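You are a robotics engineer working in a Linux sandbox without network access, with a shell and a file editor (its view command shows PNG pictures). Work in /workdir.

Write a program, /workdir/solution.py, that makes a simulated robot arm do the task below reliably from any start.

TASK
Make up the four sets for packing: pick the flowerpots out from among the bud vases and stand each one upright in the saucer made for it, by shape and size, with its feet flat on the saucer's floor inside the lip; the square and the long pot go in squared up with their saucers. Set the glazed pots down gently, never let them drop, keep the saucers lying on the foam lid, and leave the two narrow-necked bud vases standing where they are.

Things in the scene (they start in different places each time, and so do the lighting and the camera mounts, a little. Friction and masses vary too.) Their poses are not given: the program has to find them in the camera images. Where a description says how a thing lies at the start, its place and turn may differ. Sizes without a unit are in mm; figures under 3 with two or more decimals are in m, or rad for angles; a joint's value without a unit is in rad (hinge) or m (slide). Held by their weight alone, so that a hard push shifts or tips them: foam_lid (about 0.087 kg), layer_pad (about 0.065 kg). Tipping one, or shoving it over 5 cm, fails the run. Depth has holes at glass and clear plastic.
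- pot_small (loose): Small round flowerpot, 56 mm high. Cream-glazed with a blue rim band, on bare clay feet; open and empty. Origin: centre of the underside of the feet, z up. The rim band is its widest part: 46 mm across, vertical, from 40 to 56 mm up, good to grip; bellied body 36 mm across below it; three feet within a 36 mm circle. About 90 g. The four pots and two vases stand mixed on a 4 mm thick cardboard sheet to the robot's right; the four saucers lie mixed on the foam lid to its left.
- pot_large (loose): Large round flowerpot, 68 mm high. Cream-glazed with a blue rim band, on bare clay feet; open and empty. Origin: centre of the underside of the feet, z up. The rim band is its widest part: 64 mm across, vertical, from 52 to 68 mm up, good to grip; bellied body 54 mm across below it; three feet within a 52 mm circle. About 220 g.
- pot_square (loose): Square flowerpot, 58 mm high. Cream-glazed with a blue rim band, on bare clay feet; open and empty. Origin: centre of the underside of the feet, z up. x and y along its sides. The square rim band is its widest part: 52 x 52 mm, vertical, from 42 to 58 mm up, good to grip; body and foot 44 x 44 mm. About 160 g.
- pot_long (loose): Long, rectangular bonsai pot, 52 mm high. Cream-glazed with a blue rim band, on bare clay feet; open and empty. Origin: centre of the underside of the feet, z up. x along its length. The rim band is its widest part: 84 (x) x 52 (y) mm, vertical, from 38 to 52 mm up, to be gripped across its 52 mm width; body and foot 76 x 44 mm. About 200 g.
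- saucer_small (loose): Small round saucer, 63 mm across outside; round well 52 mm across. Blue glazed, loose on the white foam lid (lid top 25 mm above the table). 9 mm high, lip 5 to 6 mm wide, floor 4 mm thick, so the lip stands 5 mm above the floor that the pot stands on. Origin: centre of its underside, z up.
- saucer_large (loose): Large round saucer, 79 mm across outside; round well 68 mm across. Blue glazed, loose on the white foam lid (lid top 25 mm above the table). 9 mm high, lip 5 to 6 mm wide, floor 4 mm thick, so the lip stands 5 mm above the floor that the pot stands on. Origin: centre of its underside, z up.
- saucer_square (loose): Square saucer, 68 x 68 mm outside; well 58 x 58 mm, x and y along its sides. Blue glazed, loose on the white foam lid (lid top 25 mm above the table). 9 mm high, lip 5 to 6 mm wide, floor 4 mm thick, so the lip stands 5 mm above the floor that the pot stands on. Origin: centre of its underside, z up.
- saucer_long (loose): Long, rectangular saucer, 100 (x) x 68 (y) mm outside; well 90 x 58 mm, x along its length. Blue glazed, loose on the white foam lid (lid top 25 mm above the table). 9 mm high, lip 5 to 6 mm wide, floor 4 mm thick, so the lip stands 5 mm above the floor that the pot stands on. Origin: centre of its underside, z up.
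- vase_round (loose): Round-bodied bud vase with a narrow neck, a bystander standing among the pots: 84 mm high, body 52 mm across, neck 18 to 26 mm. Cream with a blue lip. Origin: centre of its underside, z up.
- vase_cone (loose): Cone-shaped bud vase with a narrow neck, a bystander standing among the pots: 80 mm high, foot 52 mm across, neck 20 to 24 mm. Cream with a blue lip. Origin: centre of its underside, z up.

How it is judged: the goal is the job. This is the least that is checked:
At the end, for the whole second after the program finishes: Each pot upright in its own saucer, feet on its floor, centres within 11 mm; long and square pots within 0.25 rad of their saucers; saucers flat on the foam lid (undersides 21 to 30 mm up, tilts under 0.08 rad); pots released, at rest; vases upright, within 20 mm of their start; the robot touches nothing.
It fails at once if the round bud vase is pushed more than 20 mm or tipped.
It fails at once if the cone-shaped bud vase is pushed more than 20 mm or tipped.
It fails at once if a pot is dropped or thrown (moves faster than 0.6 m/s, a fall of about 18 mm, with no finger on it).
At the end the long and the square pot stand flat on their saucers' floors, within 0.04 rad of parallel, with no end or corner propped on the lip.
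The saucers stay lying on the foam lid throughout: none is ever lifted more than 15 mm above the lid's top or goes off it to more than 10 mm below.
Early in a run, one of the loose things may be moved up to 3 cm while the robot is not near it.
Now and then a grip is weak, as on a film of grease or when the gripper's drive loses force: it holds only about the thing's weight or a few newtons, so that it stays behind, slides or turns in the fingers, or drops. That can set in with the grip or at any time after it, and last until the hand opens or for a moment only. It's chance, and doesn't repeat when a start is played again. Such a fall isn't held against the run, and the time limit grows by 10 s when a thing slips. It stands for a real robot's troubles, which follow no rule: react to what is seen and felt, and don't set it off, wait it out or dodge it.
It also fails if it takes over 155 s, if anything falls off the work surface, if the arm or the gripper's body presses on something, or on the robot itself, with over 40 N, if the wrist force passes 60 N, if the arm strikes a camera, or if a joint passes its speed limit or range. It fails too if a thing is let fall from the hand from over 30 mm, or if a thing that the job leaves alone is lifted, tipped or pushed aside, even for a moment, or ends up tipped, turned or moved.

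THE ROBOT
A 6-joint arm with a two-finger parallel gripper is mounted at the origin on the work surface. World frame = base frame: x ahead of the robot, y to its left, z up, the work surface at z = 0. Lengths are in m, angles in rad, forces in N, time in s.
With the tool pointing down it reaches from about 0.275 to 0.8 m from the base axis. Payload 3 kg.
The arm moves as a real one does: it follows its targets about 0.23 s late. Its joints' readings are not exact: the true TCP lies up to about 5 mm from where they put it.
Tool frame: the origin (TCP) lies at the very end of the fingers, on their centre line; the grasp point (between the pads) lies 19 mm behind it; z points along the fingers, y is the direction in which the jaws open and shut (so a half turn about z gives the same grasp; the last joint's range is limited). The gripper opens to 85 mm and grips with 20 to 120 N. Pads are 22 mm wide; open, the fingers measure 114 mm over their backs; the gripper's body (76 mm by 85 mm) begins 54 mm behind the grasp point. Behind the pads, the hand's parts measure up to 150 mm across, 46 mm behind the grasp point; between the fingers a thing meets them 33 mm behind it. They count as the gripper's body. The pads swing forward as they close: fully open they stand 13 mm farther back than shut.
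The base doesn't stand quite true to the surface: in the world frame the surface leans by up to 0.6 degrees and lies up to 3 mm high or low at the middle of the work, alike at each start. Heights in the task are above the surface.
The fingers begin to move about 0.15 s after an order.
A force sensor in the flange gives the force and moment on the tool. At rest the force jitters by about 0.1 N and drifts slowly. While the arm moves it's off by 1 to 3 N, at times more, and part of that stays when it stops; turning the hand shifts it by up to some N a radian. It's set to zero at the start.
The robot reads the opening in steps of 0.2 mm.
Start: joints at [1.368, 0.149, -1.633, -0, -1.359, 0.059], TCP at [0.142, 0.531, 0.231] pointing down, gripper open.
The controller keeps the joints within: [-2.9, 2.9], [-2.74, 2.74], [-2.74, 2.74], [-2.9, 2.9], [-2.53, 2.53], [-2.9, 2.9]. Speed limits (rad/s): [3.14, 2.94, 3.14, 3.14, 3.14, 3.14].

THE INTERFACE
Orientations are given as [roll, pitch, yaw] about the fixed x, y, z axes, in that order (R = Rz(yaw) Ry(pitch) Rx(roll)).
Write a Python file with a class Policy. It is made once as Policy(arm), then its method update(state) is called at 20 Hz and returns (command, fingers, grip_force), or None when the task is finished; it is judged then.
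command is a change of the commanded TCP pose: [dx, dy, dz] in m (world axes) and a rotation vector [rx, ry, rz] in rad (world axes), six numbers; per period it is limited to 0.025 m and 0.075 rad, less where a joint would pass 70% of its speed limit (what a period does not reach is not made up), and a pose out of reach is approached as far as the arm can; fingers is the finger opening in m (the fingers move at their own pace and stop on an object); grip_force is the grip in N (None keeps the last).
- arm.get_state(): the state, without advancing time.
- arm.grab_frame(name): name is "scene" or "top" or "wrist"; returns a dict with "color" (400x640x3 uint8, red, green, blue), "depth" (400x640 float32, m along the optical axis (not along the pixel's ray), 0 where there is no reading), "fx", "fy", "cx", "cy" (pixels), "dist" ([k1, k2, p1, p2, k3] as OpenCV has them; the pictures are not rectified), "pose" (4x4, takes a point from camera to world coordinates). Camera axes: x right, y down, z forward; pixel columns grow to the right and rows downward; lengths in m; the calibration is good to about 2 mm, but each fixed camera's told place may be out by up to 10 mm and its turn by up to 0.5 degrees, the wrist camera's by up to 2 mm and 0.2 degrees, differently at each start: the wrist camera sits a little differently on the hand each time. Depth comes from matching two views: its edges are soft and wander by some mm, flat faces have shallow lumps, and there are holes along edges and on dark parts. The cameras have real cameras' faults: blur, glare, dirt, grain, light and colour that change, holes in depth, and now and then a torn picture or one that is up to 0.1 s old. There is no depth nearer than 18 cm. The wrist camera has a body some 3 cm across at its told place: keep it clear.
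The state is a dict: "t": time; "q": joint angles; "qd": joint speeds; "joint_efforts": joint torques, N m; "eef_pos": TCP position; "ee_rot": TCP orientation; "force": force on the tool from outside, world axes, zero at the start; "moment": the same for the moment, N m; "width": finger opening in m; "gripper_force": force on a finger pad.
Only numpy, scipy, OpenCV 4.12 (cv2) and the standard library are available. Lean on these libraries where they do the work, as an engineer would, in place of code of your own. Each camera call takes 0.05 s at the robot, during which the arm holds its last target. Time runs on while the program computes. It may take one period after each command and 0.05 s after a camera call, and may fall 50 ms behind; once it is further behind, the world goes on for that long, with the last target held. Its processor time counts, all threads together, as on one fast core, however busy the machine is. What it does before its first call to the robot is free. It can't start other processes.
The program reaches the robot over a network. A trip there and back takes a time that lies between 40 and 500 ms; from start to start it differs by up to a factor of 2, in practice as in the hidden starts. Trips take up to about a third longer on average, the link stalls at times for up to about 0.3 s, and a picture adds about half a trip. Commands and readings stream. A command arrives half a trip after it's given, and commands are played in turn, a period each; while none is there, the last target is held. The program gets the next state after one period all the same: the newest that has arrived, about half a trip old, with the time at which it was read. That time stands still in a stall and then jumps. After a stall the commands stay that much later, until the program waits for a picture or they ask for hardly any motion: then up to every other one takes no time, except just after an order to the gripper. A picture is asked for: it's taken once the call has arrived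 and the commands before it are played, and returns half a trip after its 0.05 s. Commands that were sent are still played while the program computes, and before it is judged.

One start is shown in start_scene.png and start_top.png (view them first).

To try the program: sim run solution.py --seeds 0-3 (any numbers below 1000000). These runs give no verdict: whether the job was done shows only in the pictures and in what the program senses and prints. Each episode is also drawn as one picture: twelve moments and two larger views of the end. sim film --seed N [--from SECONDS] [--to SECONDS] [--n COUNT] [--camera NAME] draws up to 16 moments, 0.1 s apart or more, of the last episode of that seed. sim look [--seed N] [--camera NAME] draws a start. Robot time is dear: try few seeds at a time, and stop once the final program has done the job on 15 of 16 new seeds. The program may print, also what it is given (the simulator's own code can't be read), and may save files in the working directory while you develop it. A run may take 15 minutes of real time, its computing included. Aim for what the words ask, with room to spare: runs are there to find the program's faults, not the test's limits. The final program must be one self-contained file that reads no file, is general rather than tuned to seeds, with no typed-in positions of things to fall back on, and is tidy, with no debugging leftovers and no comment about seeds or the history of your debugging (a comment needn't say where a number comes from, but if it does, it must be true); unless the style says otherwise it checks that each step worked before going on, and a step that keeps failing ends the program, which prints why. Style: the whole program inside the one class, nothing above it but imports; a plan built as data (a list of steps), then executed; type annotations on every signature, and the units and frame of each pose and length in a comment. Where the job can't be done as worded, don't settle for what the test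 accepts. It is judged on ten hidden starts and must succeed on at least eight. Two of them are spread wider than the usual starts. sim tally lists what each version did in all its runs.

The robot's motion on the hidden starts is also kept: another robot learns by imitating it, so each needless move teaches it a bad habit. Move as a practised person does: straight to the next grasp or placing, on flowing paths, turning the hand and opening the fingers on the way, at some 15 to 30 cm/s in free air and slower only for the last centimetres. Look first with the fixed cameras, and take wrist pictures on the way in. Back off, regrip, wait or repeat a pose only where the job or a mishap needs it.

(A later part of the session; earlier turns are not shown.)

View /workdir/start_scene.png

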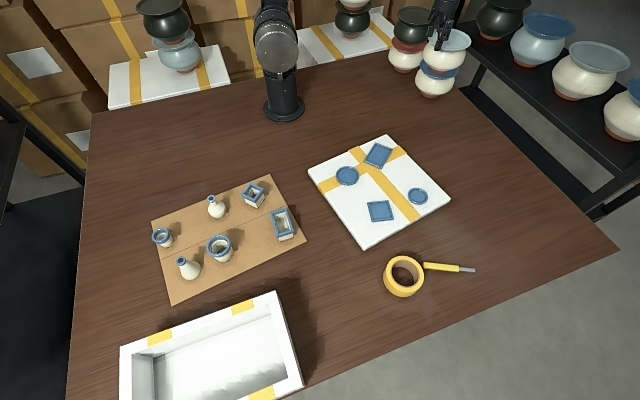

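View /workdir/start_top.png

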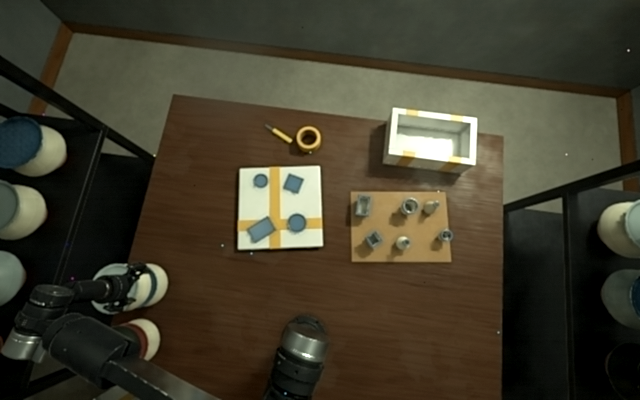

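```bash
cd /workdir && cat -n solution.py | sed -n 1,520p
```

```bash
cd /workdir && cat -n solution.py | sed -n 520,1100p
```

```text
     1	from collections import Counter, deque
     2	from dataclasses import dataclass, replace
     3	from itertools import permutations
     4	from operator import attrgetter
     5	from typing import Any, Generator, Iterator, NamedTuple, Optional
     6	
     7	import cv2
     8	import numpy as np
     9	from scipy import ndimage
    10	from scipy.optimize import least_squares, linear_sum_assignment
    11	from scipy.spatial import KDTree
    12	from scipy.spatial.transform import Rotation
    13	
    14	
    15	class Policy:
    16	    """Stands four flowerpots in their saucers, working from depth pictures and touch.
    17	
    18	    Lengths are in m, angles in rad, forces in N and times in s. Positions are in the world frame
    19	    unless a comment says otherwise.
    20	
    21	    A "pose" is the array [x, y, z, yaw, pitch] (m and rad, world frame) of the TCP. Its "hand frame"
    22	    is Rz(yaw) Ry(pitch) at the TCP: x towards the wrist camera, y along the jaws, z back up the fingers.
    23	    A "cloud" is an N x 3 array of points (m, world frame); a "plane" is [a, b, c] with z = a x + b y + c.
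    24	    Steps and moves are generators that yield once per control period.
    25	    """
    26	
    27	    class Shape(NamedTuple):
    28	        """Sizes in m, in the thing's own frame (origin in the middle of its underside, z up)."""
    29	        kind: str
    30	        half_x: float       # half length of the rim
    31	        half_y: float       # half width of the rim
    32	        height: float
    33	        wall: float         # width of the rim as the depth camera sees it
    34	        symmetry: float     # rad of yaw after which it looks the same; 0 if round
    35	        inset: float = 0.0  # pots: how far the bottom edge of the body lies inside the rim
    36	        floor: float = 0.0  # pots: height of the inner floor
    37	
    38	    @dataclass
    39	    class Thing:
    40	        """What is known about one thing."""
    41	        shape: "Policy.Shape"
    42	        xy: np.ndarray            # m, world frame: its origin
    43	        base: float               # m, world frame: height of its origin
    44	        yaw: float = 0.0          # rad; it is turned by Rz(yaw) Ry(pitch) in the world frame
    45	        pitch: float = 0.0        # rad; only for a pot that has toppled
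    46	        score: float = 0.0        # how well its rim was seen, up to 1
    47	        yaw_weight: float = 0.0   # 1/rad^2: inverse variance of yaw; 0 until the wrist camera has seen it
    48	        tilt: float = 0.0         # rad: slope of its rim against the surface around it
    49	
    50	    class Step(NamedTuple):
    51	        action: str
    52	        name: str = ""  # the set it is about
    53	
    54	    class Failure(Exception):
    55	        """A step did not work."""
    56	
    57	    class Blocked(Failure):
    58	        """A step cannot be done until something else is out of the way."""
    59	
    60	    SETS = ("small", "large", "square", "long")
    61	    SHAPES = {
    62	        "pot_small": Shape("pot", 0.023, 0.023, 0.056, 0.007, 0.0, 0.009, 0.006),
    63	        "pot_large": Shape("pot", 0.032, 0.032, 0.068, 0.007, 0.0, 0.009, 0.006),
    64	        "pot_square": Shape("pot", 0.026, 0.026, 0.058, 0.007, np.pi / 2, 0.005, 0.010),
    65	        "pot_long": Shape("pot", 0.042, 0.026, 0.052, 0.007, np.pi, 0.005, 0.010),
    66	        "saucer_small": Shape("saucer", 0.0315, 0.0315, 0.009, 0.0055, 0.0),
    67	        "saucer_large": Shape("saucer", 0.0395, 0.0395, 0.009, 0.0055, 0.0),
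    68	        "saucer_square": Shape("saucer", 0.034, 0.034, 0.009, 0.0055, np.pi / 2),
    69	        "saucer_long": Shape("saucer", 0.050, 0.034, 0.009, 0.0055, np.pi),
    70	        # The vases are only obstacles, so one shape that covers both will do.
    71	        "vase_a": Shape("vase", 0.013, 0.013, 0.082, 0.014, 0.0),
    72	        "vase_b": Shape("vase", 0.013, 0.013, 0.082, 0.014, 0.0),
    73	    }
    74	    BAND = 0.016          # m: height of a pot's rim band
    75	    SHEET_TOP = 0.004     # m above the table
    76	    LID_TOP = 0.025       # m above the table
    77	    SAUCER_FLOOR = 0.0045  # m above the lid
    78	    CELL = 0.0025         # m: grid on which rims are matched
    79	
    80	    PERIOD = 0.05         # s
    81	    SPEED = 0.27          # m/s in free air
    82	    CREEP = 0.003         # m/s while feeling for the saucer's floor
    83	    ACCELERATION = 0.7    # m/s^2
    84	    MAX_MOVE = 0.02       # m per period
    85	    TURN_ARM = 0.25       # m/rad: a turn is paced like a move of this length per rad
    86	    GRIP_FORCE = 25.0     # N
    87	    FULL_OPENING = 0.085  # m
    88	    MAX_LEAN = 1.15       # rad from upright: farther, and the hand's body meets the table
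    89	    MAX_TRIES = 4
    90	
    91	    # Shoulder height, upper arm, forearm, and wrist centre to TCP (m), fitted to the arm's own readings.
    92	    SHOULDER, UPPER_ARM, FOREARM, TOOL = 0.283, 0.376, 0.504, 0.318
    93	
    94	    def __init__(self, arm: Any) -> None:
    95	        self.arm = arm
    96	        self.rng = np.random.default_rng(0)
    97	        self.templates = {shape: self._make_templates(shape) for shape in self.SHAPES.values()}
    98	        self.rays: dict[str, np.ndarray] = {}  # per camera: each pixel's ray at depth 1, camera frame
    99	        self.mount = np.eye(3, 4)              # wrist camera frame to hand frame (m)
   100	        self.things: dict[str, Policy.Thing] = {}
   101	        self.homes: dict[str, Policy.Thing] = {}  # where each pot first stood
   102	        self.lid = np.zeros(2)                 # m, world frame: middle of the foam lid
   103	        self.fixtures = np.zeros((0, 3))       # cloud: tops of the other things on the table
   104	        self.ground = np.zeros((0, 3))         # cloud: what lies around a toppled pot
   105	        self.state: dict[str, Any] = {}
   106	        self.fresh = False                     # whether the state is newer than the one before
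   107	        self.pose = np.zeros(5)                # the commanded pose
   108	        self.velocity = np.zeros(5)            # its rate, per s
   109	        self.touched = 0.0                     # m, world frame: TCP height at the last grip or release
   110	        self.sent = np.zeros(5)                # the pose that the commands so far add up to
   111	        self.forces: deque = deque(maxlen=15)  # N, world frame: the latest upward forces on the tool
   112	        self.opening = self.FULL_OPENING       # m: the commanded finger opening
   113	        self.held: Optional[str] = None        # the set whose pot is in the hand
   114	        self.hold = np.zeros(3)                # that pot's x, z (m) and pitch (rad) in the hand frame
   115	        self.plan = [self.Step("look"), self.Step("survey"), self.Step("order")]
   116	        self.plan += [self.Step(action, name) for name in self.SETS for action in ("pick", "place", "inspect")]
   117	        np.set_printoptions(suppress=True)  # DBG
   118	        self.program = self._execute()
   119	
   120	    def update(self, state: dict[str, Any]) -> Optional[tuple[np.ndarray, float, float]]:
   121	        if not self.state:
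   122	            self.pose = np.array([*state["eef_pos"], state["ee_rot"][2], 0.0])
   123	            self.sent = self.pose.copy()
   124	        self.fresh = state["t"] != self.state.get("t")
   125	        self.state = state
   126	        self.forces.append(state["force"][2])
   127	        try:
   128	            next(self.program)
   129	        except StopIteration:
   130	            return None
   131	        move = self.pose - self.sent
   132	        move *= self.MAX_MOVE / max(np.hypot(self._span(move), move[2]), self.MAX_MOVE)
   133	        turn = self._hand_frame(self.sent + move) * self._hand_frame(self.sent).inv()
   134	        self.sent += move
   135	        return np.r_[move[:3], turn.as_rotvec()], self.opening, self.GRIP_FORCE
   136	
   137	    # ------------------------------------------------------------------ the plan
   138	
   139	    def _execute(self) -> Iterator[None]:
   140	        """Works through the plan; a failed step is followed by its remedy, a few times at most."""
   141	        actions = {"look": self._look, "survey": self._survey, "order": self._order, "pick": self._pick,
   142	                   "place": self._place, "inspect": self._inspect, "find": self._find, "stand_up": self._stand_up}
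   143	        failures: Counter = Counter()
   144	        while self.plan:
   145	            step = self.plan.pop(0)
   146	            try:
   147	                yield from actions[step.action](step.name)
   148	            except self.Failure as failure:
   149	                failures[step] += 1
   150	                print(f"{self.state['t']:.1f} s: {step.action} {step.name} failed: {failure}")
   151	                if failures[step] >= self.MAX_TRIES:
   152	                    print(f"Giving up: {step.action} {step.name} failed {failures[step]} times.")
   153	                    return
   154	                others = [s for s in self.plan if s.name != step.name]
   155	                if not step.name or self.held:
   156	                    self.plan.insert(0, step)
   157	                elif isinstance(failure, self.Blocked):
   158	                    self.plan = others + [self.Step("find", step.name)]
   159	                else:
   160	                    self.plan = [self.Step("find", step.name)] + others
   161	        print("All four pots stand in their saucers.")
   162	
   163	    def _order(self, _: str) -> Iterator[None]:
   164	        """Sorts the sets so that the fingers have most room and few pots are carried over others."""
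   165	        stands = [{n: self.things["pot_" + n] for n in self.SETS}, {n: self._seat(n) for n in self.SETS}]
   166	        rest = self._obstacles(*("pot_" + n for n in self.SETS))
   167	        room, crossed = {}, {}
   168	        for name in self.SETS:
   169	            yield from self._advance(self._heading_for_pots())
   170	            for side, pots in enumerate(stands):
   171	                poses = self._grasps(pots[name])
   172	                for other, pot in pots.items():
   173	                    points = rest if other == name else self._hull(pot)
   174	                    room[side, name, other] = self._clearance(poses, pots[name].shape, points)
   175	                    gap = self._route_distance(pot.xy[None], stands[0][name].xy, stands[1][name].xy)[0]
   176	                    crossed[side, name, other] = other != name and gap < 0.085
   177	        costs = {}
   178	        for order in permutations(self.SETS):
   179	            costs[order] = np.linalg.norm(stands[0][order[0]].xy - self.pose[:2])
   180	            for i, name in enumerate(order):
   181	                for side, present in enumerate((order[i:], order[:i + 1])):
   182	                    costs[order] += self._crowding(np.min([room[side, name, n] for n in present], axis=0).max())
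   183	                    costs[order] += 0.3 * sum(crossed[side, name, n] for n in present)
   184	        best = min(costs, key=costs.get)
   185	        self.plan = [step for name in best for step in self.plan if step.name == name]
   186	
   187	    # ------------------------------------------------------------------ the steps
   188	
   189	    def _look(self, _: str) -> Iterator[None]:
   190	        """Finds the pots, the vases and the lid with the fixed cameras, until two pictures agree on the pots."""
   191	        camera = self._grab("wrist")["pose"].copy()
   192	        camera[:3, 3] -= self.pose[:3]
   193	        self.mount = self._hand_frame(self.pose).inv().as_matrix() @ camera[:3]
   194	        earlier = []
   195	        for name in ("top", "scene", "top", "scene"):
   196	            if self._read_table(self._level(self._cloud(self._grab(name)))):
   197	                places = np.array([self.things["pot_" + n].xy for n in self.SETS])
   198	                if any(np.linalg.norm(places - other, axis=1).max() < 0.035 for other in earlier):
   199	                    return
   200	                earlier.append(places)
   201	        yield
   202	        raise self.Failure("the fixed cameras do not show four pots, two vases and the lid")
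   203	
   204	    def _survey(self, _: str) -> Iterator[None]:
   205	        """Finds the saucers with the wrist camera while passing over the lid on the way to the pots."""
   206	        for name in self.SETS:
   207	            self.things["saucer_" + name] = self.Thing(self.SHAPES["saucer_" + name], self.lid, self.LID_TOP)
   208	        yaw = self._azimuth(self.lid) + 0.6
   209	        ahead = np.array([np.cos(yaw), np.sin(yaw), 0, 0, 0])
   210	        over = np.array([*self.lid, 0.235, yaw, 0.0])
   211	        while self._span(over + 0.03 * ahead - self.pose) > 0.03:
   212	            yield from self._advance(over + 0.03 * ahead)
   213	        for _ in range(2):
   214	            if (yield from self._find_saucers(self._heading_for_pots())):
   215	                return
   216	            for _ in range(4):
   217	                yield from self._advance(self._heading_for_pots())
   218	        for shift in (0.09, -0.03):
   219	            view = over + shift * ahead + [0, 0, 0.02, 0, 0]
   220	            yield from self._fly(view, cruise=view[2])
   221	            if (yield from self._find_saucers(view)):
   222	                return
   223	        raise self.Failure("not all four saucers can be seen on the lid")
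   224	
   225	    def _pick(self, name: str) -> Iterator[None]:
   226	        """Grips an upright pot by its rim band, after a wrist picture on the way down."""
   227	        key = "pot_" + name
   228	        pot = self.things[key]
   229	        self.opening = self._wide(pot.shape)
   230	        goal = self._choose(self._grasps(pot), key)
   231	        top = pot.base + pot.shape.height
   232	        cruise = max(top + 0.1, self._route_top(goal, 0.09, key) + 0.035)
   233	        yield from self._fly(goal, cruise, gate=top + 0.065, stop=top + 0.06)
   234	        neighbours = [n for n in self._near(pot.xy, 0.14) if n != key and not n.startswith("saucer")]
   235	        self._refresh(self._confirm(key, 0.55), neighbours)
   236	        pot = self.things[key]
   237	        self.homes.setdefault(name, pot)
   238	        goal = self._choose(self._grasps(pot), key)
   239	        room = self._clearance(goal[None], pot.shape, self._obstacles(key))[0]
   240	        if room < -0.006:
   241	            raise self.Blocked("there is no room for the fingers")
   242	        self.opening -= 2 * np.clip(0.005 - room, 0, 0.0035)
   243	        yield from self._fly(goal, self.pose[2], gate=pot.base + pot.shape.height + 0.025, speed=0.15)
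   244	        yield from self._grip(name)
   245	
   246	    def _place(self, name: str) -> Iterator[None]:
< truncated lines 247-275 >
...ce"]
   276	        for _ in range(2):
   277	            seen = self._refresh(self._grab("wrist"), ["pot_" + name] + saucers)
   278	            fault = self._fault(name) if "pot_" + name in seen else "it is not to be seen in its saucer"
   279	            if not fault:
   280	                return
   281	        raise self.Failure(fault)
   282	
   283	    def _find(self, name: str) -> Iterator[None]:
   284	        """Looks for a pot after a mishap and plans whatever it still needs."""
   285	        key = "pot_" + name
   286	        self.opening = self._wide(self.SHAPES[key])
   287	        spot, previous = self.things[key].xy, None
   288	        for attempt in range(7):
   289	            if attempt == 0 or np.linalg.norm(spot - self.pose[:2]) > 0.05:
   290	                yaw = np.clip(self.pose[3], self._azimuth(spot) - 2.0, self._azimuth(spot) + 2.0)
   291	                yield from self._fly(np.array([*spot, 0.17, yaw, 0.0]), cruise=0.17)
   292	                yield from self._arrive(0.01)
   293	            frame = self._grab("wrist")
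   294	            self._refresh(frame, [n for n in self._near(spot, 0.2) if n != key])
   295	            pot = self._fit_stray(frame, key, spot)
   296	            if pot is None:
   297	                spot, previous = self._spot_from_afar(key, spot), None
   298	            elif previous is None or np.linalg.norm(self._grip_point(pot) - previous) > 0.003:
   299	                previous = self._grip_point(pot)
   300	                spot = previous[:2]
   301	            else:
   302	                break
   303	            yield
   304	        else:
   305	            raise self.Failure("it cannot be found at rest")
   306	        struck = {*self._near(self.things[key].xy, 0.1), *self._near(spot, 0.1)}
   307	        done = [n for n in self.SETS if n != name and all(step.name != n for step in self.plan)]
   308	        self.things[key] = pot
   309	        remedy = ["stand_up"] * bool(pot.pitch) + ["pick", "place"] * bool(self._fault(name)) + ["inspect"]
   310	        self.plan[:0] = [self.Step(action, name) for action in remedy]
   311	        self.plan += [self.Step("inspect", n) for n in done if "pot_" + n in struck]
   312	
   313	    def _stand_up(self, name: str) -> Iterator[None]:
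   314	        """Takes a toppled pot with the hand leaning, and stands it where it first stood."""
   315	        key = "pot_" + name
   316	        pot = self.things[key]
   317	        if pot.pitch > 2.1:
   318	            raise self.Failure("it lies upside down")
   319	        home = replace(self.homes.get(name) or self._seat(name), shape=pot.shape._replace(symmetry=0.0))
   320	        grasps = self._grasps(pot)
   321	        costs = self._costs(grasps, key, self.pose)
   322	        for i, grasp in enumerate(grasps):
   323	            self.hold = self._in_hand(pot, grasp)
   324	            costs[i] += self._costs(self._placings(home), key, grasp).min()
   325	        goal = grasps[costs.argmin()]
   326	        print("DBG standup", pot.xy.round(3), round(pot.base, 3), round(pot.yaw, 2), round(pot.pitch, 2), goal.round(3), costs.round(1), self._clearance(grasps, pot.shape, self._obstacles(key)).round(3))
   327	        self.opening = self.FULL_OPENING
   328	        yield from self._fly(goal, 0.17, gate=0.14, stop=goal[2] + 0.06, speed=0.2)
   329	        yield from self._fly(goal, self.pose[2], speed=0.05)
   330	        yield from self._grip(name)
   331	        goal = self._choose(self._placings(home), key)
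   332	        cruise = max(self._route_top(goal, 0.15, key), 0.05) + 0.1
   333	        yield from self._fly(goal, cruise, gate=cruise - 0.02, stop=goal[2] + 0.04, speed=0.2)
   334	        yield from self._set_down(name, home)
   335	        self.things[key] = replace(home, shape=self.SHAPES[key], yaw=self.pose[3] + np.pi / 2 * self._too_wide(pot.shape), yaw_weight=0.0)
   336	        self.ground = self.ground[:0]
   337	
   338	    # ------------------------------------------------------------------ handling
   339	
   340	    def _grip(self, name: str) -> Iterator[None]:
   341	        """Closes the fingers on a pot and checks by width and force that they have it."""
   342	        pot = self.things["pot_" + name]
   343	        yield from self._arrive(0.006)
   344	        self.pose[2] += 0.002  # the pads swing forward as they close, and would press the pot down
   345	        for _ in range(2):
   346	            self.opening = 0.0
   347	            end = self.state["t"] + 1.2
   348	            while self.state["t"] < end and self.state["gripper_force"] < 0.6 * self.GRIP_FORCE:
   349	                yield
   350	            if not -0.006 - 0.008 * self._too_wide(pot.shape) < self.state["width"] - 2 * pot.shape.half_y < 0.005:
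   351	                break
   352	            if self.state["gripper_force"] >= 0.6 * self.GRIP_FORCE:
   353	                self.held = name
   354	                self.touched = self.pose[2] = max(self.pose[2], self.state["eef_pos"][2])
   355	                self.opening = self.state["width"] - 0.004  # so that the fingers cannot shut over a pot that slips out
   356	                self.hold = self._in_hand(pot, np.r_[self.state["eef_pos"], self.pose[3:]])
   357	                return
   358	            yield from self._release(pot.shape)
   359	        reason = f"no firm grip ({self.state['width'] * 1000:.0f} mm, {self.state['gripper_force']:.0f} N)"
   360	        yield from self._release(pot.shape)
   361	        raise self.Failure(reason)
   362	
   363	    def _watch(self) -> None:
   364	        """Draws the hand back and raises a failure if the pot has gone or the hand has come down on something."""
   365	        lost = self.held is not None and self.state["width"] < self.opening + 0.001 and self.state["gripper_force"] < 0.3
   366	        bumped = self.pose[2] < self.state["eef_pos"][2] - 0.002 and self._pressure() > 12.0
   367	        if lost or bumped:
   368	            self.pose[2] = max(self.pose[2], self.state["eef_pos"][2] + 0.01)
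   369	            self.velocity[2] = max(self.velocity[2], 0.0)
   370	        if lost:
   371	            self.things["pot_" + self.held] = replace(self.things["pot_" + self.held], xy=self.state["eef_pos"][:2])
   372	            self.held = None
   373	            raise self.Failure("it slipped out of the fingers")
   374	        if bumped:
   375	            self.forces.clear()
   376	            raise self.Failure("the hand came down on something")
   377	
   378	    def _pressure(self) -> float:
   379	        """How much harder (N) the tool is pushed upwards than it has been lately."""
   380	        return self.forces[-1] - np.median(self.forces) if self.forces else 0.0
   381	
   382	    def _set_down(self, name: str, seat: Thing) -> Iterator[None]:
   383	        """Lowers the held pot until it is felt to stand at `seat`, and lets go."""
   384	        goal = self._choose(self._placings(seat), "pot_" + name)
   385	        landing = goal[2]  # m, world frame: height of the TCP when the feet touch
   386	        lowest = landing - 0.005 - 0.008 * abs(goal[4])
   387	        goal[2] += 0.0008
   388	        descent = self._fly(goal, self.pose[2], gate=landing + 0.018, speed=0.08)
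   389	        above = 0  # DBG
   390	        while self.pose[2] > lowest:
   391	            above = self.state["eef_pos"][2] - landing
   392	            if above < 0.025 and self._pressure() > (3.0 if above < 0.003 else 8.0):
   393	                break
   394	            if next(descent, True):
   395	                self._watch()
   396	                self.pose[2] -= self.CREEP * self.PERIOD * self.fresh
   397	            yield
   398	        print("DBG touch", name, "above %.4f cmd %.4f" % (above, self.pose[2] - landing), np.round(list(self.forces)[-5:], 1), self.state['gripper_force'])
   399	        self.touched = self.pose[2] = max(self.pose[2], self.state["eef_pos"][2])
   400	        self.velocity[:] = 0
   401	        self.held = None
   402	        self.things["pot_" + name] = seat
   403	        yield from self._release(seat.shape)
   404	
   405	    def _release(self, shape: Shape) -> Iterator[None]:
   406	        """Opens the fingers and waits until they are off the pot."""
   407	        self.opening = self._wide(shape)
   408	        end = self.state["t"] + 1.5
   409	        yield
   410	        while self.state["width"] < min(2 * shape.half_y + 0.003, 0.083) and self.state["t"] < end:
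   411	            yield
   412	
   413	    def _search_saucer(self, name: str) -> Iterator[None]:
   414	        """Draws back, so that the held pot no longer hides the place where its saucer should be."""
   415	        key = "saucer_" + name
   416	        view = self.pose - 0.08 * np.array([np.cos(self.pose[3]), np.sin(self.pose[3]), 0, 0, 0])
   417	        view[2] = 0.2
   418	        yield from self._fly(view, cruise=view[2])
   419	        saucer = self._fit(self._cloud(self._grab("wrist")), self.things[key], 0.07, 0.5)
   420	        if saucer is not None:
   421	            self._merge(key, saucer)
   422	
   423	    def _fault(self, name: str) -> str:
   424	        """What is wrong with a pot's stand in its saucer, by the latest pictures; empty if nothing is."""
   425	        pot, seat = self.things["pot_" + name], self._seat(name)
   426	        offset, skew = np.linalg.norm(pot.xy - seat.xy), abs(self._skew(pot, seat))
   427	        print("DBG fault", name, "off %.4f skew %.3f tilt %.3f dz %.4f score %.2f %.2f" % (offset, skew, pot.tilt, pot.base - seat.base, pot.score, seat.score))
   428	        if offset > 0.007:
   429	            return f"it stands {offset * 1000:.0f} mm off the middle of its saucer"
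   430	        if pot.pitch or pot.tilt > 0.045 or abs(pot.base - seat.base) > 0.004:
   431	            return "it does not stand flat on its saucer's floor"
   432	        return f"it is turned {skew:.3f} rad against its saucer" if skew > 0.028 else ""
   433	
   434	    # ------------------------------------------------------------------ motion
   435	
   436	    def _advance(self, goal: np.ndarray, speed: float = SPEED) -> Iterator[None]:
   437	        """One period towards the pose `goal` at up to `speed` (m/s); level and upright motion are paced apart."""
   438	        self._watch()
   439	        kick = self.ACCELERATION * self.PERIOD
   440	        for axes in ([1, 1, 0, 1, 1], [0, 0, 1, 0, 0]):
   441	            gap = (goal - self.pose) * axes
   442	            distance = max(self._span(gap), abs(gap[2]), 1e-9)
   443	            braking = np.sqrt(kick ** 2 / 4 + 2 * self.ACCELERATION * distance) - kick / 2
   444	            # A brisk start upwards swings the hand sideways, while the fingers are still beside a pot.
   445	            easing = 0.03 + 5 * abs(self.pose[2] - self.touched) if gap[2] > 0 else speed
   446	            change = gap / distance * min(speed, braking, easing, distance / self.PERIOD) - self.velocity * axes
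   447	            self.velocity += change * min(1.0, 1.3 * kick / max(self._span(change), abs(change[2]), 1e-9))
   448	        self.pose += self.velocity * self.PERIOD
   449	        self.pose[:2] = self._within_reach(self.pose[:2])
   450	        yield
   451	
   452	    def _fly(self, goal: np.ndarray, cruise: float, gate: Optional[float] = None, stop: float = -1.0,
   453	             speed: float = SPEED) -> Iterator[None]:
   454	        """Up, across and down to the pose `goal` on one rounded path.
   455	
   456	        Heights are the TCP's (m, world frame): it crosses at `cruise`, is lined up by `gate`, and if `stop`
   457	        is given, the move ends there, still under way.
   458	        """
   459	        goal = np.r_[self._within_reach(goal[:2]), goal[2:]]
   460	        gate = goal[2] if gate is None else gate
   461	        risen = False
   462	        while True:
   463	            across = self._span(goal - self.pose)
   464	            if across < 1e-4 and self.pose[2] <= stop:
   465	                return
   466	            if across < 1e-4 and abs(self.pose[2] - goal[2]) < 1e-4:
   467	                self.velocity[:] = 0
   468	                return
   469	            if across > 0.04:
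   470	                height = np.clip(self.pose[2], cruise, cruise + 0.25 * (across - 0.04))
   471	            else:
   472	                height = min(cruise, gate + 0.7 * across) if across > 0.003 else goal[2]
   473	            risen = risen or self.pose[2] > height - 0.03
   474	            aim = (goal if risen else self.pose).copy()
   475	            aim[2] = height
   476	            yield from self._advance(aim, speed)
   477	
   478	    def _arrive(self, tolerance: float) -> Iterator[None]:
   479	        """Waits until the arm is within `tolerance` (m) of the commanded pose."""
   480	        end = self.state["t"] + 2.0
   481	        while np.linalg.norm(self.state["eef_pos"] - self.pose[:3]) > tolerance:
   482	            if self.state["t"] > end:
   483	                self.pose[:3] = self.state["eef_pos"]
   484	                self.sent = self.pose.copy()
   485	                raise self.Failure("the arm did not get there")
   486	            self._watch()
   487	            yield
   488	
   489	    def _heading_for_pots(self) -> np.ndarray:
   490	        """A pose over the middle of the pots, at the present height."""
   491	        middle = np.mean([self.things["pot_" + n].xy for n in self.SETS], axis=0)
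   492	        return np.array([*middle, self.pose[2], self._azimuth(middle) + 0.6, 0.0])
   493	
   494	    def _span(self, move: np.ndarray) -> float:
   495	        """The level length (m) of a change of pose, or that of its turn if this takes longer."""
   496	        return max(np.hypot(move[0], move[1]), self.TURN_ARM * np.hypot(move[3], move[4]))
   497	
   498	    @staticmethod
   499	    def _within_reach(xy: np.ndarray) -> np.ndarray:
   500	        """The nearest place (m, world frame) that the hand reaches pointing down."""
   501	        radius = np.linalg.norm(xy)
   502	        return xy * np.clip(radius, 0.28, 0.8) / radius
   503	
   504	    @staticmethod
   505	    def _azimuth(xy: np.ndarray) -> np.ndarray:
   506	        """Direction (rad, world frame) of places or poses, seen from the base."""
   507	        return np.arctan2(xy[..., 1], xy[..., 0])
   508	
   509	    @staticmethod
   510	    def _hand_frame(poses: np.ndarray) -> Rotation:
   511	        return Rotation.from_euler("ZY", poses[..., 3:])
   512	
   513	    # ------------------------------------------------------------------ choosing poses
   514	
   515	    def _seat(self, name: str) -> Thing:
   516	        """A pot as it should stand in its saucer."""
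   517	        saucer = self.things["saucer_" + name]
   518	        return replace(saucer, shape=self.SHAPES["pot_" + name], base=saucer.base + self.SAUCER_FLOOR, yaw_weight=0.0)
   519	
   520	    def _near(self, xy: np.ndarray, radius: float) -> list[str]:
```

```text
   520	    def _near(self, xy: np.ndarray, radius: float) -> list[str]:
   521	        """The things within `radius` (m) of a place (m, world frame)."""
   522	        return [key for key, thing in self.things.items() if np.linalg.norm(thing.xy - xy) < radius]
   523	
   524	    def _wide(self, shape: Shape) -> float:
   525	        """The finger opening (m) with which to come up to a pot and to leave it."""
   526	        return min(2 * shape.half_y + 0.020, self.FULL_OPENING)
   527	
   528	    def _too_wide(self, shape: Shape) -> bool:
   529	        """Whether the rim band, as the pot lies, does not go between the fingers with room to spare."""
   530	        return 2 * shape.half_y > self.FULL_OPENING - 0.008
   531	
   532	    def _grip_point(self, pot: Thing) -> np.ndarray:
   533	        """The middle of a pot's rim band, or of its body if the band is too wide (m, world frame)."""
   534	        along = 0.018 if self._too_wide(pot.shape) else pot.shape.height - self.BAND / 2
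   535	        return np.r_[pot.xy, pot.base] + Rotation.from_euler("ZY", [pot.yaw, pot.pitch]).apply([0, 0, along])
   536	
   537	    def _yaws(self, thing: Thing, step: float) -> np.ndarray:
   538	        """The hand's yaws (rad, world frame), `step` apart or close together if it is 0, that suit a thing."""
   539	        yaws = thing.yaw + step * np.arange(-8, 9) if step else self.pose[3] + np.pi / 18 * np.arange(-36, 37)
   540	        return yaws[abs(yaws - self._azimuth(thing.xy)) < 2.4]
   541	
   542	    def _grasps(self, pot: Thing) -> np.ndarray:
   543	        """The poses in which the pads lie on a pot's rim band."""
   544	        if not pot.pitch:
   545	            leans, depths = [0.0], [0.014, 0.007]  # depths in m, from the grip point to the ends of the pads
   546	        elif self._too_wide(pot.shape):
   547	            leans, depths = [pot.pitch - 1.35], [0.0]
   548	        else:
   549	            leans, depths = np.unique(np.minimum(pot.pitch, [0.45, 0.6, 0.8])), [0.009]
   550	        setback = 0.013 * (2 * pot.shape.half_y / self.FULL_OPENING) ** 2  # m: of the open pads behind the TCP
   551	        poses = np.array([[0, 0, depth + setback, yaw, lean * np.cos(yaw - pot.yaw)] for depth in depths
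   552	                          for yaw in self._yaws(pot, np.pi if pot.pitch else pot.shape.symmetry) for lean in leans])
   553	        poses[:, :3] = self._grip_point(pot) - self._hand_frame(poses).apply(poses[:, :3])
   554	        return poses
   555	
   556	    def _in_hand(self, pot: Thing, pose: np.ndarray) -> np.ndarray:
   557	        """A pot's x, z (m) and pitch (rad) in the hand frame of `pose`."""
   558	        origin = self._hand_frame(pose).inv().apply(np.r_[pot.xy, pot.base] - pose[:3])
   559	        return np.array([origin[0], origin[2], pot.pitch * np.cos(pose[3] - pot.yaw) - pose[4]])
   560	
   561	    def _placings(self, seat: Thing) -> np.ndarray:
   562	        """The poses in which the held pot touches down at `seat`, as upright as the hand can lean."""
   563	        pitch = np.clip(-self.hold[2], -self.MAX_LEAN, self.MAX_LEAN)
   564	        base = seat.base + (seat.shape.half_x - seat.shape.inset) * abs(np.sin(pitch + self.hold[2]))
   565	        poses = np.array([[*seat.xy, base, yaw, pitch] for yaw in self._yaws(seat, seat.shape.symmetry)])
   566	        poses[:, :3] -= self._hand_frame(poses).apply([self.hold[0], 0, self.hold[1]])
   567	        return poses
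   568	
   569	    def _choose(self, poses: np.ndarray, key: str) -> np.ndarray:
   570	        """The best of some poses at the pot `key`."""
   571	        best = poses[self._costs(poses, key, self.pose).argmin()]
   572	        print("DBG choose", key, best.round(3), "clear", self._clearance(best[None], self.SHAPES[key], self._obstacles(key)).round(4))
   573	        return best
   574	
   575	    def _costs(self, poses: np.ndarray, key: str, start: np.ndarray) -> np.ndarray:
   576	        """How bad each pose at the pot `key` is: for lack of room, a shallow grip, and the turn from pose `start`."""
   577	        twist = poses[:, 3] - self._azimuth(poses)
   578	        costs = self._crowding(self._clearance(poses, self.SHAPES[key], self._obstacles(key))) + 0.2 * twist ** 2
   579	        costs += 0.5 * abs(poses[:, 3] - start[3]) + 0.5 * abs(twist - start[3] + self._azimuth(start))
   580	        costs += 150 * (poses[:, 2] - poses[:, 2].min())
   581	        if abs(poses[:, 4]).max() > 0.3:
   582	            costs += 4 * poses[:, 4] ** 2 + np.max([self._strain(start + share * (poses - start))
   583	                                                    for share in np.linspace(0, 1, 7)], axis=0)
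   584	        return costs
   585	
   586	    @staticmethod
   587	    def _crowding(clearance: np.ndarray) -> np.ndarray:
   588	        """The cost of having only `clearance` (m) around the hand."""
   589	        return (np.maximum(0.018 - clearance, 0) / 0.007) ** 2
   590	
   591	    def _strain(self, poses: np.ndarray) -> np.ndarray:
   592	        """The cost of leaning poses near the ends of the arm's reach, or with its wrist nearly straight."""
   593	        back = self._hand_frame(poses).apply([0, 0, 1])
   594	        wrist = poses[:, :3] + self.TOOL * back - [0, 0, self.SHOULDER]  # m, from the shoulder, world axes
   595	        reach, heading = np.linalg.norm(wrist, axis=1), self._azimuth(wrist)
   596	        cosine = (self.FOREARM ** 2 + reach ** 2 - self.UPPER_ARM ** 2) / (2 * self.FOREARM * reach)
   597	        slope = np.arcsin(wrist[:, 2] / reach) - np.arccos(np.clip(cosine, -1, 1))
   598	        forearm = Rotation.from_euler("ZY", np.c_[heading, np.pi / 2 - slope])
   599	        roll, bend, turn = (forearm.inv() * self._hand_frame(poses) * Rotation.from_euler("y", np.pi)).as_euler("ZYZ").T
   600	        excess = [(0.32 - reach) / 0.02, (reach - 0.82) / 0.02, (0.45 - bend) / 0.08, (bend - 2.25) / 0.1,
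   601	                  (abs(roll) - 2.2) / 0.2, (abs(turn) - 2.4) / 0.1]
   602	        return (np.maximum(excess, 0) ** 2).sum(axis=0)
   603	
   604	    def _hull(self, thing: Thing) -> np.ndarray:
   605	        """A cloud on a thing's outside."""
   606	        shape = thing.shape
   607	        angles = np.linspace(0, 2 * np.pi, 32, endpoint=False)
   608	        ring = np.c_[np.cos(angles), np.sin(angles)]
   609	        if shape.symmetry:
   610	            ring /= abs(ring).max(axis=1, keepdims=True)
   611	        heights = np.linspace(0, shape.height, 8)
   612	        if shape.kind == "vase":
   613	            flares = np.interp(heights, [0.035, 0.06], [0.014, 0.0])
   614	        else:
   615	            flares = np.where(heights < shape.height - self.BAND - 0.001, -0.005, 0.0)
   616	        local = np.vstack([np.c_[ring * (shape.half_x + flare, shape.half_y + flare), np.full(len(ring), z)]
   617	                           for flare, z in zip(flares, heights)])
   618	        return Rotation.from_euler("ZY", [thing.yaw, thing.pitch]).apply(local) + [*thing.xy, thing.base]
   619	
   620	    def _obstacles(self, *but: str) -> np.ndarray:
   621	        """A cloud on everything that stands up from the table, but for the things named."""
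   622	        return np.vstack([self.fixtures, self.ground] + [self._hull(thing) for name, thing in self.things.items()
   623	                                                         if name not in but and thing.shape.kind != "saucer"])
   624	
   625	    def _clearance(self, poses: np.ndarray, shape: Shape, points: np.ndarray) -> np.ndarray:
   626	        """For each pose, the room (m) between a cloud and the hand, opened for a pot of this shape."""
   627	        leaning = abs(poses[:, 4]).max() > 0.3
   628	        points = points[np.linalg.norm(points[:, :2] - poses[0, :2], axis=1) < (0.3 if leaning else 0.13)]
   629	        x, y, z = np.einsum("pji,pnj->ipn", self._hand_frame(poses).as_matrix(), points - poses[:, None, :3])
   630	        opening = self._wide(shape)
   631	        # The hand's half sizes along its length (m, hand frame): fingers, their links, then the body.
   632	        half_x = np.interp(z, [0.025, 0.040, 0.060, 0.068], [0.013, 0.020, 0.020, 0.040])
   633	        half_y = np.interp(z, [0.030, 0.060, 0.110, 0.130], [opening / 2 + 0.0145, *[opening / 4 + 0.054] * 2, 0.045])
   634	        hand = np.max([abs(x) - half_x, abs(y) - half_y, -2 * z], axis=0)
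   635	        camera = np.linalg.norm(np.dstack([x, y, z]) - self.mount[:3, 3], axis=2) - 0.035
   636	        room = np.minimum(hand, camera).min(axis=1, initial=0.1)
   637	        camera_height = poses[:, 2] + self._hand_frame(poses).apply(self.mount[:3, 3])[:, 2]
   638	        return np.minimum(room, camera_height - self.LID_TOP - 0.035)
   639	
   640	    @staticmethod
   641	    def _route_distance(places: np.ndarray, start: np.ndarray, end: np.ndarray) -> np.ndarray:
   642	        """Distance (m) of each place from the line between `start` and `end` (all xy, world frame)."""
   643	        line = end - start
   644	        share = np.clip((places - start) @ line / max(line @ line, 1e-9), 0, 1)
   645	        return np.linalg.norm(places - start - share[:, None] * line, axis=1)
   646	
   647	    def _route_top(self, goal: np.ndarray, radius: float, but: str) -> float:
   648	        """The height (m, world frame) of the tallest obstacle within `radius` (m) of the way to a pose."""
   649	        points = self._obstacles(but)
   650	        return points[self._route_distance(points[:, :2], self.pose[:2], goal[:2]) < radius, 2].max(initial=0.0)
   651	
   652	    # ------------------------------------------------------------------ pictures and geometry
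   653	
   654	    def _grab(self, camera: str) -> dict[str, Any]:
   655	        """A frame with "points" added: rows x columns x 3, m, camera frame, zero where there is no depth."""
   656	        frame = dict(self.arm.grab_frame(camera))
   657	        stride = 2 if camera == "wrist" else 1
   658	        depth = frame["depth"][::stride, ::stride]
   659	        if camera not in self.rays:
   660	            rows, columns = np.indices(depth.shape) * stride
   661	            pixels = np.dstack([columns, rows]).reshape(-1, 1, 2).astype(np.float32)
   662	            flat = cv2.undistortPoints(pixels, self._matrix(frame), np.asarray(frame["dist"], float))
   663	            self.rays[camera] = np.dstack([flat.reshape(*depth.shape, 2), np.ones_like(depth)])
   664	        frame["points"] = self.rays[camera] * depth[..., None]
   665	        return frame
   666	
   667	    @staticmethod
   668	    def _matrix(frame: dict[str, Any]) -> np.ndarray:
   669	        return np.array([[frame["fx"], 0, frame["cx"]], [0, frame["fy"], frame["cy"]], [0, 0, 1]])
   670	
   671	    @staticmethod
   672	    def _cloud(frame: dict[str, Any], crisp: bool = False) -> np.ndarray:
   673	        """A frame's cloud; if `crisp`, without the points that soft edges leave hanging in the air."""
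   674	        depth = np.ascontiguousarray(frame["points"][..., 2], np.float32)
   675	        keep = depth > 0
   676	        if crisp:
   677	            keep &= cv2.morphologyEx(cv2.medianBlur(depth, 3), cv2.MORPH_GRADIENT, np.ones((3, 3))) < 0.028 * depth
   678	        return frame["points"][keep] @ frame["pose"][:3, :3].T + frame["pose"][:3, 3]
   679	
   680	    def _plane(self, cloud: np.ndarray, tolerance: float, max_slope: float = 0.035) -> np.ndarray:
   681	        """The roughly level plane with the most points within `tolerance` (m) of it."""
   682	        points = cloud[self.rng.integers(len(cloud), size=1200)]
   683	        design = np.c_[points[:, :2], np.ones(len(points))]
   684	        triples = self.rng.integers(len(points), size=(80, 3))
   685	        planes = (np.linalg.pinv(design[triples]) @ points[triples, 2:])[..., 0]
   686	        support = (abs(planes @ design.T - points[:, 2]) < tolerance).sum(axis=1)
   687	        plane = planes[np.argmax(support * (np.hypot(planes[:, 0], planes[:, 1]) < max_slope))]
   688	        for _ in range(3):
   689	            on = abs(design @ plane - points[:, 2]) < tolerance
   690	            plane = np.linalg.lstsq(design[on], points[on, 2], rcond=None)[0]
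   691	        return plane
   692	
   693	    @staticmethod
   694	    def _heights(cloud: np.ndarray, plane: np.ndarray) -> np.ndarray:
   695	        """Heights (m) of points above a plane."""
   696	        return cloud[:, 2] - cloud[:, :2] @ plane[:2] - plane[2]
   697	
   698	    @staticmethod
   699	    def _outline_distance(shape: Shape, offsets: np.ndarray, yaw: float = 0.0) -> np.ndarray:
   700	        """How far (m) level offsets from a thing's origin lie outside its rim, when it is turned by `yaw`."""
   701	        if not shape.symmetry:
   702	            return np.hypot(offsets[..., 0], offsets[..., 1]) - shape.half_x
   703	        cos, sin = np.cos(yaw), np.sin(yaw)
   704	        return np.maximum(abs(offsets @ [cos, sin]) - shape.half_x, abs(offsets @ [-sin, cos]) - shape.half_y)
   705	
   706	    def _shell_distance(self, shape: Shape, points: np.ndarray, eye: np.ndarray) -> np.ndarray:
   707	        """Distance (m) of points from those faces of a pot that look towards `eye`, all in the pot's own frame."""
   708	        out, up = self._outline_distance(shape, points[:, :2]), points[:, 2]
   709	        outer = self._outline_distance(shape, points[:, :2] + 0.001 * (eye[:2] - points[:, :2])) > out
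   710	        waist = shape.height - self.BAND
   711	        belly = 0.0 if shape.symmetry else 0.0025 * np.sin(np.pi * np.clip(up / waist, 0, 1))
   712	        band = np.where(outer, -0.0007, -0.0055)
   713	        body = np.where(outer, 0.0005, -0.002) - shape.inset + belly
   714	        bottom = shape.floor if eye[2] > shape.floor else 0.003
   715	        return np.min([np.hypot(out - np.clip(out, -0.0055, -0.0007), up - shape.height),
   716	                       np.hypot(out - band, up - np.clip(up, waist, shape.height)),
   717	                       np.hypot(out - body, up - np.clip(up, 0.001, waist)),
   718	                       np.hypot(np.maximum(out - body, 0), up - bottom)], axis=0)
   719	
   720	    @staticmethod
   721	    def _skew(a: Thing, b: Thing) -> float:
   722	        """The least turn (rad) by which the first thing's sides differ from the second's."""
   723	        step = a.shape.symmetry
   724	        return (a.yaw - b.yaw + step / 2) % step - step / 2 if step else 0.0
   725	
   726	    def _kernel(self, shape: Shape, offsets: np.ndarray, yaw: float) -> np.ndarray:
   727	        """Weights for grid cells at `offsets` (m) from a thing: rim counts for it on its rim, against it beside."""
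   728	        off = abs(self._outline_distance(shape, offsets, yaw) + shape.wall / 2) - shape.wall / 2
   729	        rim, beside = off < 0, (off > 0.003) & (off < 0.009)
   730	        return (0.7 * rim / rim.sum() - 0.3 * beside / beside.sum()).astype(np.float32)
   731	
   732	    def _make_templates(self, shape: Shape) -> dict[float, np.ndarray]:
< truncated lines 214-319 >
...2 * (np.linalg.norm(places - guess.xy, axis=1) > search))
   839	        xy, yaw = places[best], yaws[best]
   840	        rim = cloud[on_rim]
   841	        rim = rim[abs(self._outline_distance(shape, rim[:, :2] - xy, yaw) + shape.wall / 2) < shape.wall / 2 + 0.005]
   842	        if scores[best] < 0.7 * min_score or len(rim) < 40:
   843	            return None
   844	        top = plane + [0, 0, shape.height]
   845	        if shape.kind != "saucer":
   846	            top = self._plane(rim, 0.001, max_slope=0.25)
   847	            rim = rim[self._heights(rim, top) > -0.003]
   848	
   849	        def misfit(shift: np.ndarray) -> np.ndarray:
   850	            """In mm, for a shift of [x, y] in mm and a turn in 1/30 rad."""
   851	            offsets = rim[:, :2] - xy - shift[:2] / 1000
   852	            return 1000 * (self._outline_distance(shape, offsets, yaw + shift[2] / 30) + shape.wall / 2)
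   853	
   854	        if shape.kind != "vase":
   855	            shift = least_squares(misfit, np.zeros(3), loss="soft_l1", f_scale=2.0, ftol=1e-4, max_nfev=12).x
   856	            xy, yaw = xy + shift[:2] / 1000, yaw + shift[2] / 30 * bool(shape.symmetry)
   857	        score = float(self._kernel(shape, places - xy, yaw) @ evidence.ravel())
   858	        if score < min_score:
   859	            return None
   860	        return self.Thing(shape, xy, top @ [*xy, 1] - shape.height, yaw, score=score,
   861	                          yaw_weight=(score ** 2 / 0.004) ** 2, tilt=float(np.linalg.norm(top[:2] - plane[:2])))
   862	
   863	    def _agree(self, old: Thing, new: Thing) -> bool:
   864	        """Whether a new sighting from the wrist bears out the last one, within what the cameras can tell."""
   865	        distance = np.linalg.norm(new.xy - old.xy)
   866	        if not old.yaw_weight:
   867	            return distance < 0.022 and new.score > 0.7
   868	        return distance < 0.006 and abs(self._skew(old, new)) < 3.5 * np.sqrt(1 / old.yaw_weight + 1 / new.yaw_weight)
   869	
   870	    def _merge(self, key: str, new: Thing) -> bool:
   871	        """Takes in a new sighting; True if it agrees with the last one, in which case their yaws are averaged."""
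   872	        old, self.things[key] = self.things[key], new
   873	        print("DBG see", key, (new.xy * 1000).round(1), "%.3f z %.4f sc %.2f d %.4f sk %.3f w %d" % (new.yaw, new.base, new.score, np.linalg.norm(new.xy - old.xy), self._skew(old, new), old.yaw_weight > 0))
   874	        if not self._agree(old, new):
   875	            return False
   876	        new.yaw_weight += old.yaw_weight
   877	        new.yaw += self._skew(old, new) * old.yaw_weight / new.yaw_weight
   878	        return True
   879	
   880	    def _confirm(self, key: str, min_score: float) -> dict[str, Any]:
   881	        """Takes wrist pictures until one agrees with the thing's last sighting, and returns that one.
   882	
   883	        A sighting that scores under `min_score` may bear out the last one, but not overrule it.
   884	        """
   885	        for _ in range(3):
   886	            frame = self._grab("wrist")
   887	            old = self.things[key]
   888	            new = self._fit(self._cloud(frame), old, 0.055, min_score / 2.5)
   889	            if new is not None and (new.score > min_score or self._agree(old, new)) and self._merge(key, new):
   890	                return frame
   891	        raise self.Failure(f"{key} is not where it was")
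   892	
   893	    def _refresh(self, frame: dict[str, Any], keys: list[str]) -> list[str]:
   894	        """Updates those of the named things that a wrist picture shows well, and lists them."""
   895	        cloud, seen = self._cloud(frame), []
   896	        for key in keys:
   897	            old = self.things[key]
   898	            covered = old.shape.kind == "saucer" and key.replace("saucer", "pot") in self._near(old.xy, 0.02)
   899	            thing = self._fit(cloud, old, 0.02, 0.27) if covered else self._fit(cloud, old, 0.055, 0.55)
   900	            if thing is not None:
   901	                self._merge(key, thing)
   902	                seen.append(key)
   903	        return seen
   904	
   905	    def _find_saucers(self, heading: np.ndarray) -> Generator[None, None, bool]:
   906	        """Searches a wrist picture for saucers, moving on to the pose `heading`; True once all four are known."""
   907	        cloud = self._cloud(self._grab("wrist"))
   908	        keys = ["saucer_" + name for name in ("long", "large", "square", "small")]  # a square fits in a long one
   909	        for key in keys:
   910	            yield from self._advance(heading)
   911	            guess = self.Thing(self.SHAPES[key], self.lid, self.LID_TOP)
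   912	            saucer = self._fit(cloud, guess, 0.2, max(self.things[key].score, 0.35)) or self.things[key]
   913	            self.things[key] = saucer
   914	            if saucer.score > 0.65:
   915	                cloud = cloud[self._outline_distance(saucer.shape, cloud[:, :2] - saucer.xy, saucer.yaw) > 0.005]
   916	        saucers = [self.things[key] for key in keys]
   917	        for a, b in permutations(saucers, 2):
   918	            if np.linalg.norm(a.xy - b.xy) < 0.055 and a.score < b.score:
   919	                a.score = 0.0
   920	        print("DBG saucers", [round(self.things[key].score, 2) for key in keys])
   921	        scores = sorted(saucer.score for saucer in saucers)
   922	        return scores[0] > 0.53 and scores[1] > 0.62
   923	
   924	    def _measure_hold(self, frame: dict[str, Any]) -> None:
   925	        """Corrects the held pot's place in the hand by its silhouette and by the depth of its floor."""
   926	        shape = self.SHAPES["pot_" + self.held]
   927	        middle = round(frame["cx"] / 2)
   928	        strip = frame["points"][:, middle - 4:middle + 5]
   929	        valid = strip[..., 2] > 0
   930	        strip = strip @ self.mount[:3, :3].T + self.mount[:3, 3]  # m, hand frame
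   931	        near = (abs(strip[..., 0] - self.hold[0]) < shape.half_x + 0.012) & (strip[..., 2] > self.hold[1] - 0.027)
   932	        background = ndimage.binary_opening((valid & ~near).mean(axis=1) > 0.5, iterations=2)
   933	        eye = self.mount[[0, 2], 3]  # m, hand frame, like all [x, z] below
   934	        rays = self.rays["wrist"][:, middle] @ self.mount[[0, 2], :3].T
   935	        rays /= np.linalg.norm(rays, axis=1, keepdims=True)
   936	        pads = np.argmax(rays @ -eye)
   937	        if background[pads] or not background[:pads].any():
   938	            return
   939	        first = np.flatnonzero(background[:pads])[-1]
   940	        last = pads + np.argmax(np.r_[background[pads:], True])
   941	        edges = [(rays[first] + rays[first + 1]) / 2]
   942	        if last < len(rays) - 8:
   943	            edges.append((rays[last - 1] + rays[last]) / 2)
   944	        points = strip[first:last][ndimage.binary_erosion(valid & near, np.ones((5, 1)))[first:last]]
   945	        outline = np.array([[shape.half_x - shape.inset, 0.0035], [shape.half_x, shape.height - self.BAND],
   946	                            [shape.half_x, shape.height]])  # m, the pot's own frame
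   947	        outline = np.vstack([outline, outline * [-1, 1]])
   948	        band = shape.height - self.BAND / 2
   949	
   950	        def misfit(hold: np.ndarray) -> np.ndarray:
   951	            """In units of the expected errors, for the pot's x, z (m) and pitch (rad) in the hand frame."""
   952	            turn = Rotation.from_euler("y", hold[2]).as_matrix()
   953	            corners = outline @ turn[::2, ::2].T + hold[:2] - eye
   954	            grazing = [(sign * corners @ [-ray[1], ray[0]]).max() / 0.001 for sign, ray in zip((1, -1), edges)]
   955	            local = (np.vstack([points, self.mount[:3, 3]]) - [hold[0], 0, hold[1]]) @ turn
   956	            shell = self._shell_distance(shape, local[:-1], local[-1]) / 0.001
   957	            gripped = hold[0] + band * np.sin(hold[2]) - self.hold[0] - band * np.sin(self.hold[2])
   958	            return np.r_[grazing, gripped / 0.003, (hold - self.hold)[1:] / [0.02, 0.1], 3 * shell / np.sqrt(len(shell) + 100)]
   959	
   960	        fits = [least_squares(misfit, self.hold - [0, slide, 0], x_scale=[0.001, 0.001, 0.03], loss="cauchy", f_scale=2.0,
   961	                              ftol=1e-3, max_nfev=15) for slide in (0.0, 0.012)]
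   962	        best = min(fits, key=attrgetter("cost"))
   963	        change = abs(best.x - self.hold)
   964	        print("DBG hold", self.held, self.hold.round(4), best.x.round(4), [round(f.cost, 2) for f in fits], first, last, len(points))
   965	        if best.cost < 20 and np.all(change < [0.025, 0.028, 0.6]):
   966	            self.hold = np.where(change > [0.0, 0.0025, 0.1], best.x, self.hold)
   967	
   968	    # ------------------------------------------------------------------ a lost pot
   969	
   970	    def _apart(self, cloud: np.ndarray, but: str, slack: float) -> np.ndarray:
   971	        """The part of a cloud that is more than `slack` (m) beside every pot and vase but the one named."""
   972	        for name, thing in self.things.items():
   973	            if name != but and thing.shape.kind != "saucer":
   974	                out = self._outline_distance(thing.shape, cloud[:, :2] - thing.xy, thing.yaw)
   975	                cloud = cloud[out > slack + 0.014 * (thing.shape.kind == "vase")]
   976	        return cloud
   977	
   978	    def _lump(self, cloud: np.ndarray, key: str, near: np.ndarray, slack: float) -> np.ndarray:
   979	        """The pot-sized lump in a cloud, nearest to `near` (xy), that no other known thing accounts for."""
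   980	        cloud = self._apart(cloud[(cloud[:, 2] > 0.012) & (cloud[:, 2] < 0.125)], key, slack)
   981	        cloud = cloud[KDTree(self.fixtures[:, :2]).query(cloud[:, :2], distance_upper_bound=0.025)[0] > 0.025]
   982	        if len(cloud) == 0:
   983	            return cloud
   984	        corner, cell = cloud[:, :2].min(axis=0), 0.005
   985	        cells = tuple(np.round((cloud[:, :2] - corner) / cell).astype(int).T)
   986	        top = np.zeros(np.max(cells, axis=1) + 1)
   987	        np.maximum.at(top, cells, cloud[:, 2])
   988	        high = top > self.LID_TOP + 0.014  # above the saucers
   989	        labels, count = ndimage.label(ndimage.binary_dilation(high, iterations=2))
   990	        lumps = [cloud[labels[cells] == label] for label in range(1, count + 1) if (high & (labels == label)).sum() >= 14]
   991	        lumps = [lump for lump in lumps if np.ptp(lump[:, :2], axis=0).max() < 0.16]
   992	        distances = [np.linalg.norm(lump[:, :2].mean(axis=0) - near) for lump in lumps]
   993	        return lumps[np.argmin(distances)] if lumps else cloud[:0]
   994	
   995	    def _unseen_share(self, frame: dict[str, Any], cloud: np.ndarray) -> float:
   996	        """The share of a cloud that lies where a wrist picture shows empty air."""
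   997	        points = (cloud - frame["pose"][:3, 3]) @ frame["pose"][:3, :3]
   998	        pixels = cv2.projectPoints(points, np.zeros(3), np.zeros(3), self._matrix(frame), np.asarray(frame["dist"], float))[0]
   999	        nearest = cv2.erode(cv2.medianBlur(frame["depth"], 3), np.ones((5, 5)))
  1000	        depths = ndimage.map_coordinates(nearest, pixels[:, 0, ::-1].T, order=0)
  1001	        return float(np.clip((depths - points[:, 2] - 0.001) / 0.004, 0, 1).mean())
  1002	
  1003	    def _fit_stray(self, frame: dict[str, Any], key: str, near: np.ndarray) -> Optional[Thing]:
  1004	        """A pot anywhere in a wrist picture, upright or toppled."""
  1005	        shape = self.SHAPES[key]
  1006	        cloud = self._cloud(frame, crisp=True)
  1007	        lump = self._lump(cloud, key, near, 0.005)
  1008	        if len(lump) < 100:
  1009	            return None
  1010	        top = np.percentile(lump[:, 2], 98)
  1011	        middle = lump[lump[:, 2] > top - 0.02, :2].mean(axis=0)
  1012	        upright = self._fit(self._cloud(frame), self.Thing(shape, middle, top - shape.height), 0.035, 0.6)
  1013	        self.ground = self.ground[:0]
  1014	        if upright is not None:
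  1015	            return upright
  1016	        lump = lump[lump[:, 2] > min(top - 0.015, self.LID_TOP + 0.012)]
  1017	        lump = lump[self.rng.integers(len(lump), size=250)]
  1018	        centre = np.array([0, 0, shape.height / 2])  # m, the pot's own frame, like the hull
  1019	        hull = self._hull(self.Thing(shape, np.zeros(2), 0.0))
  1020	
  1021	        def distances(pose: np.ndarray, points: np.ndarray = lump) -> np.ndarray:
  1022	            """In mm, for the pot's centre (m) and its yaw, pitch and spin (rad), world frame."""
  1023	            local = (np.vstack([points, frame["pose"][:3, 3]]) - pose[:3]) @ Rotation.from_euler("ZYZ", pose[3:]).as_matrix() + centre
  1024	            return 1000 * self._shell_distance(shape, local[:-1], local[-1])
  1025	
  1026	        fits = [least_squares(distances, [*middle, top - shape.half_y, yaw, pitch, spin], loss="cauchy", f_scale=1.5,
  1027	                              x_scale=[0.003] * 3 + [0.1] * 3, ftol=1e-3, max_nfev=20)
  1028	                for yaw in np.arange(8) * np.pi / 4 for pitch in (0.6, 1.5)
  1029	                for spin in np.arange(0, shape.symmetry or 0.01, np.pi / 2)]
  1030	        for fit in fits:
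  1031	            placed = Rotation.from_euler("ZYZ", fit.x[3:]).apply(hull - centre) + fit.x[:3]
  1032	            fit.cost = fit.cost / len(lump) + 5 * self._unseen_share(frame, placed)
  1033	        best = min(fits, key=attrgetter("cost"))
  1034	        print("DBG stray", best.x.round(3), round(best.cost, 2), "other", round(min([f.cost for f in fits if Rotation.from_euler("ZY", f.x[3:5]).apply([0, 0, 1]) @ Rotation.from_euler("ZY", best.x[3:5]).apply([0, 0, 1]) < 0.9] + [9]), 2), "air", round(self._unseen_share(frame, Rotation.from_euler("ZYZ", best.x[3:]).apply(hull - centre) + best.x[:3]), 2))
  1035	        if best.cost > 1.8:
  1036	            return None
  1037	        cloud = cloud[np.linalg.norm(cloud[:, :2] - middle, axis=1) < 0.1][::6]
  1038	        self.ground = cloud[distances(best.x, cloud) > 6]
  1039	        turn = Rotation.from_euler("ZYZ", best.x[3:])
  1040	        origin = best.x[:3] - turn.apply(centre)
  1041	        x_axis, y_axis, axis = turn.as_matrix().T
  1042	        jaws = np.cross([0, 0, 1], axis)
  1043	        if shape.symmetry:
  1044	            jaws = y_axis if abs(y_axis[2]) < abs(x_axis[2]) + 0.3 * (shape.half_x > shape.half_y) else x_axis
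  1045	            if jaws is x_axis:
  1046	                shape = shape._replace(half_x=shape.half_y, half_y=shape.half_x)
  1047	        yaw = float(self._azimuth(jaws)) - np.pi / 2
  1048	        pitch = float(np.arctan2(axis[:2] @ [np.cos(yaw), np.sin(yaw)], axis[2]))
  1049	        return self.Thing(shape, origin[:2], origin[2], yaw + np.pi * (pitch < 0), abs(pitch))
```

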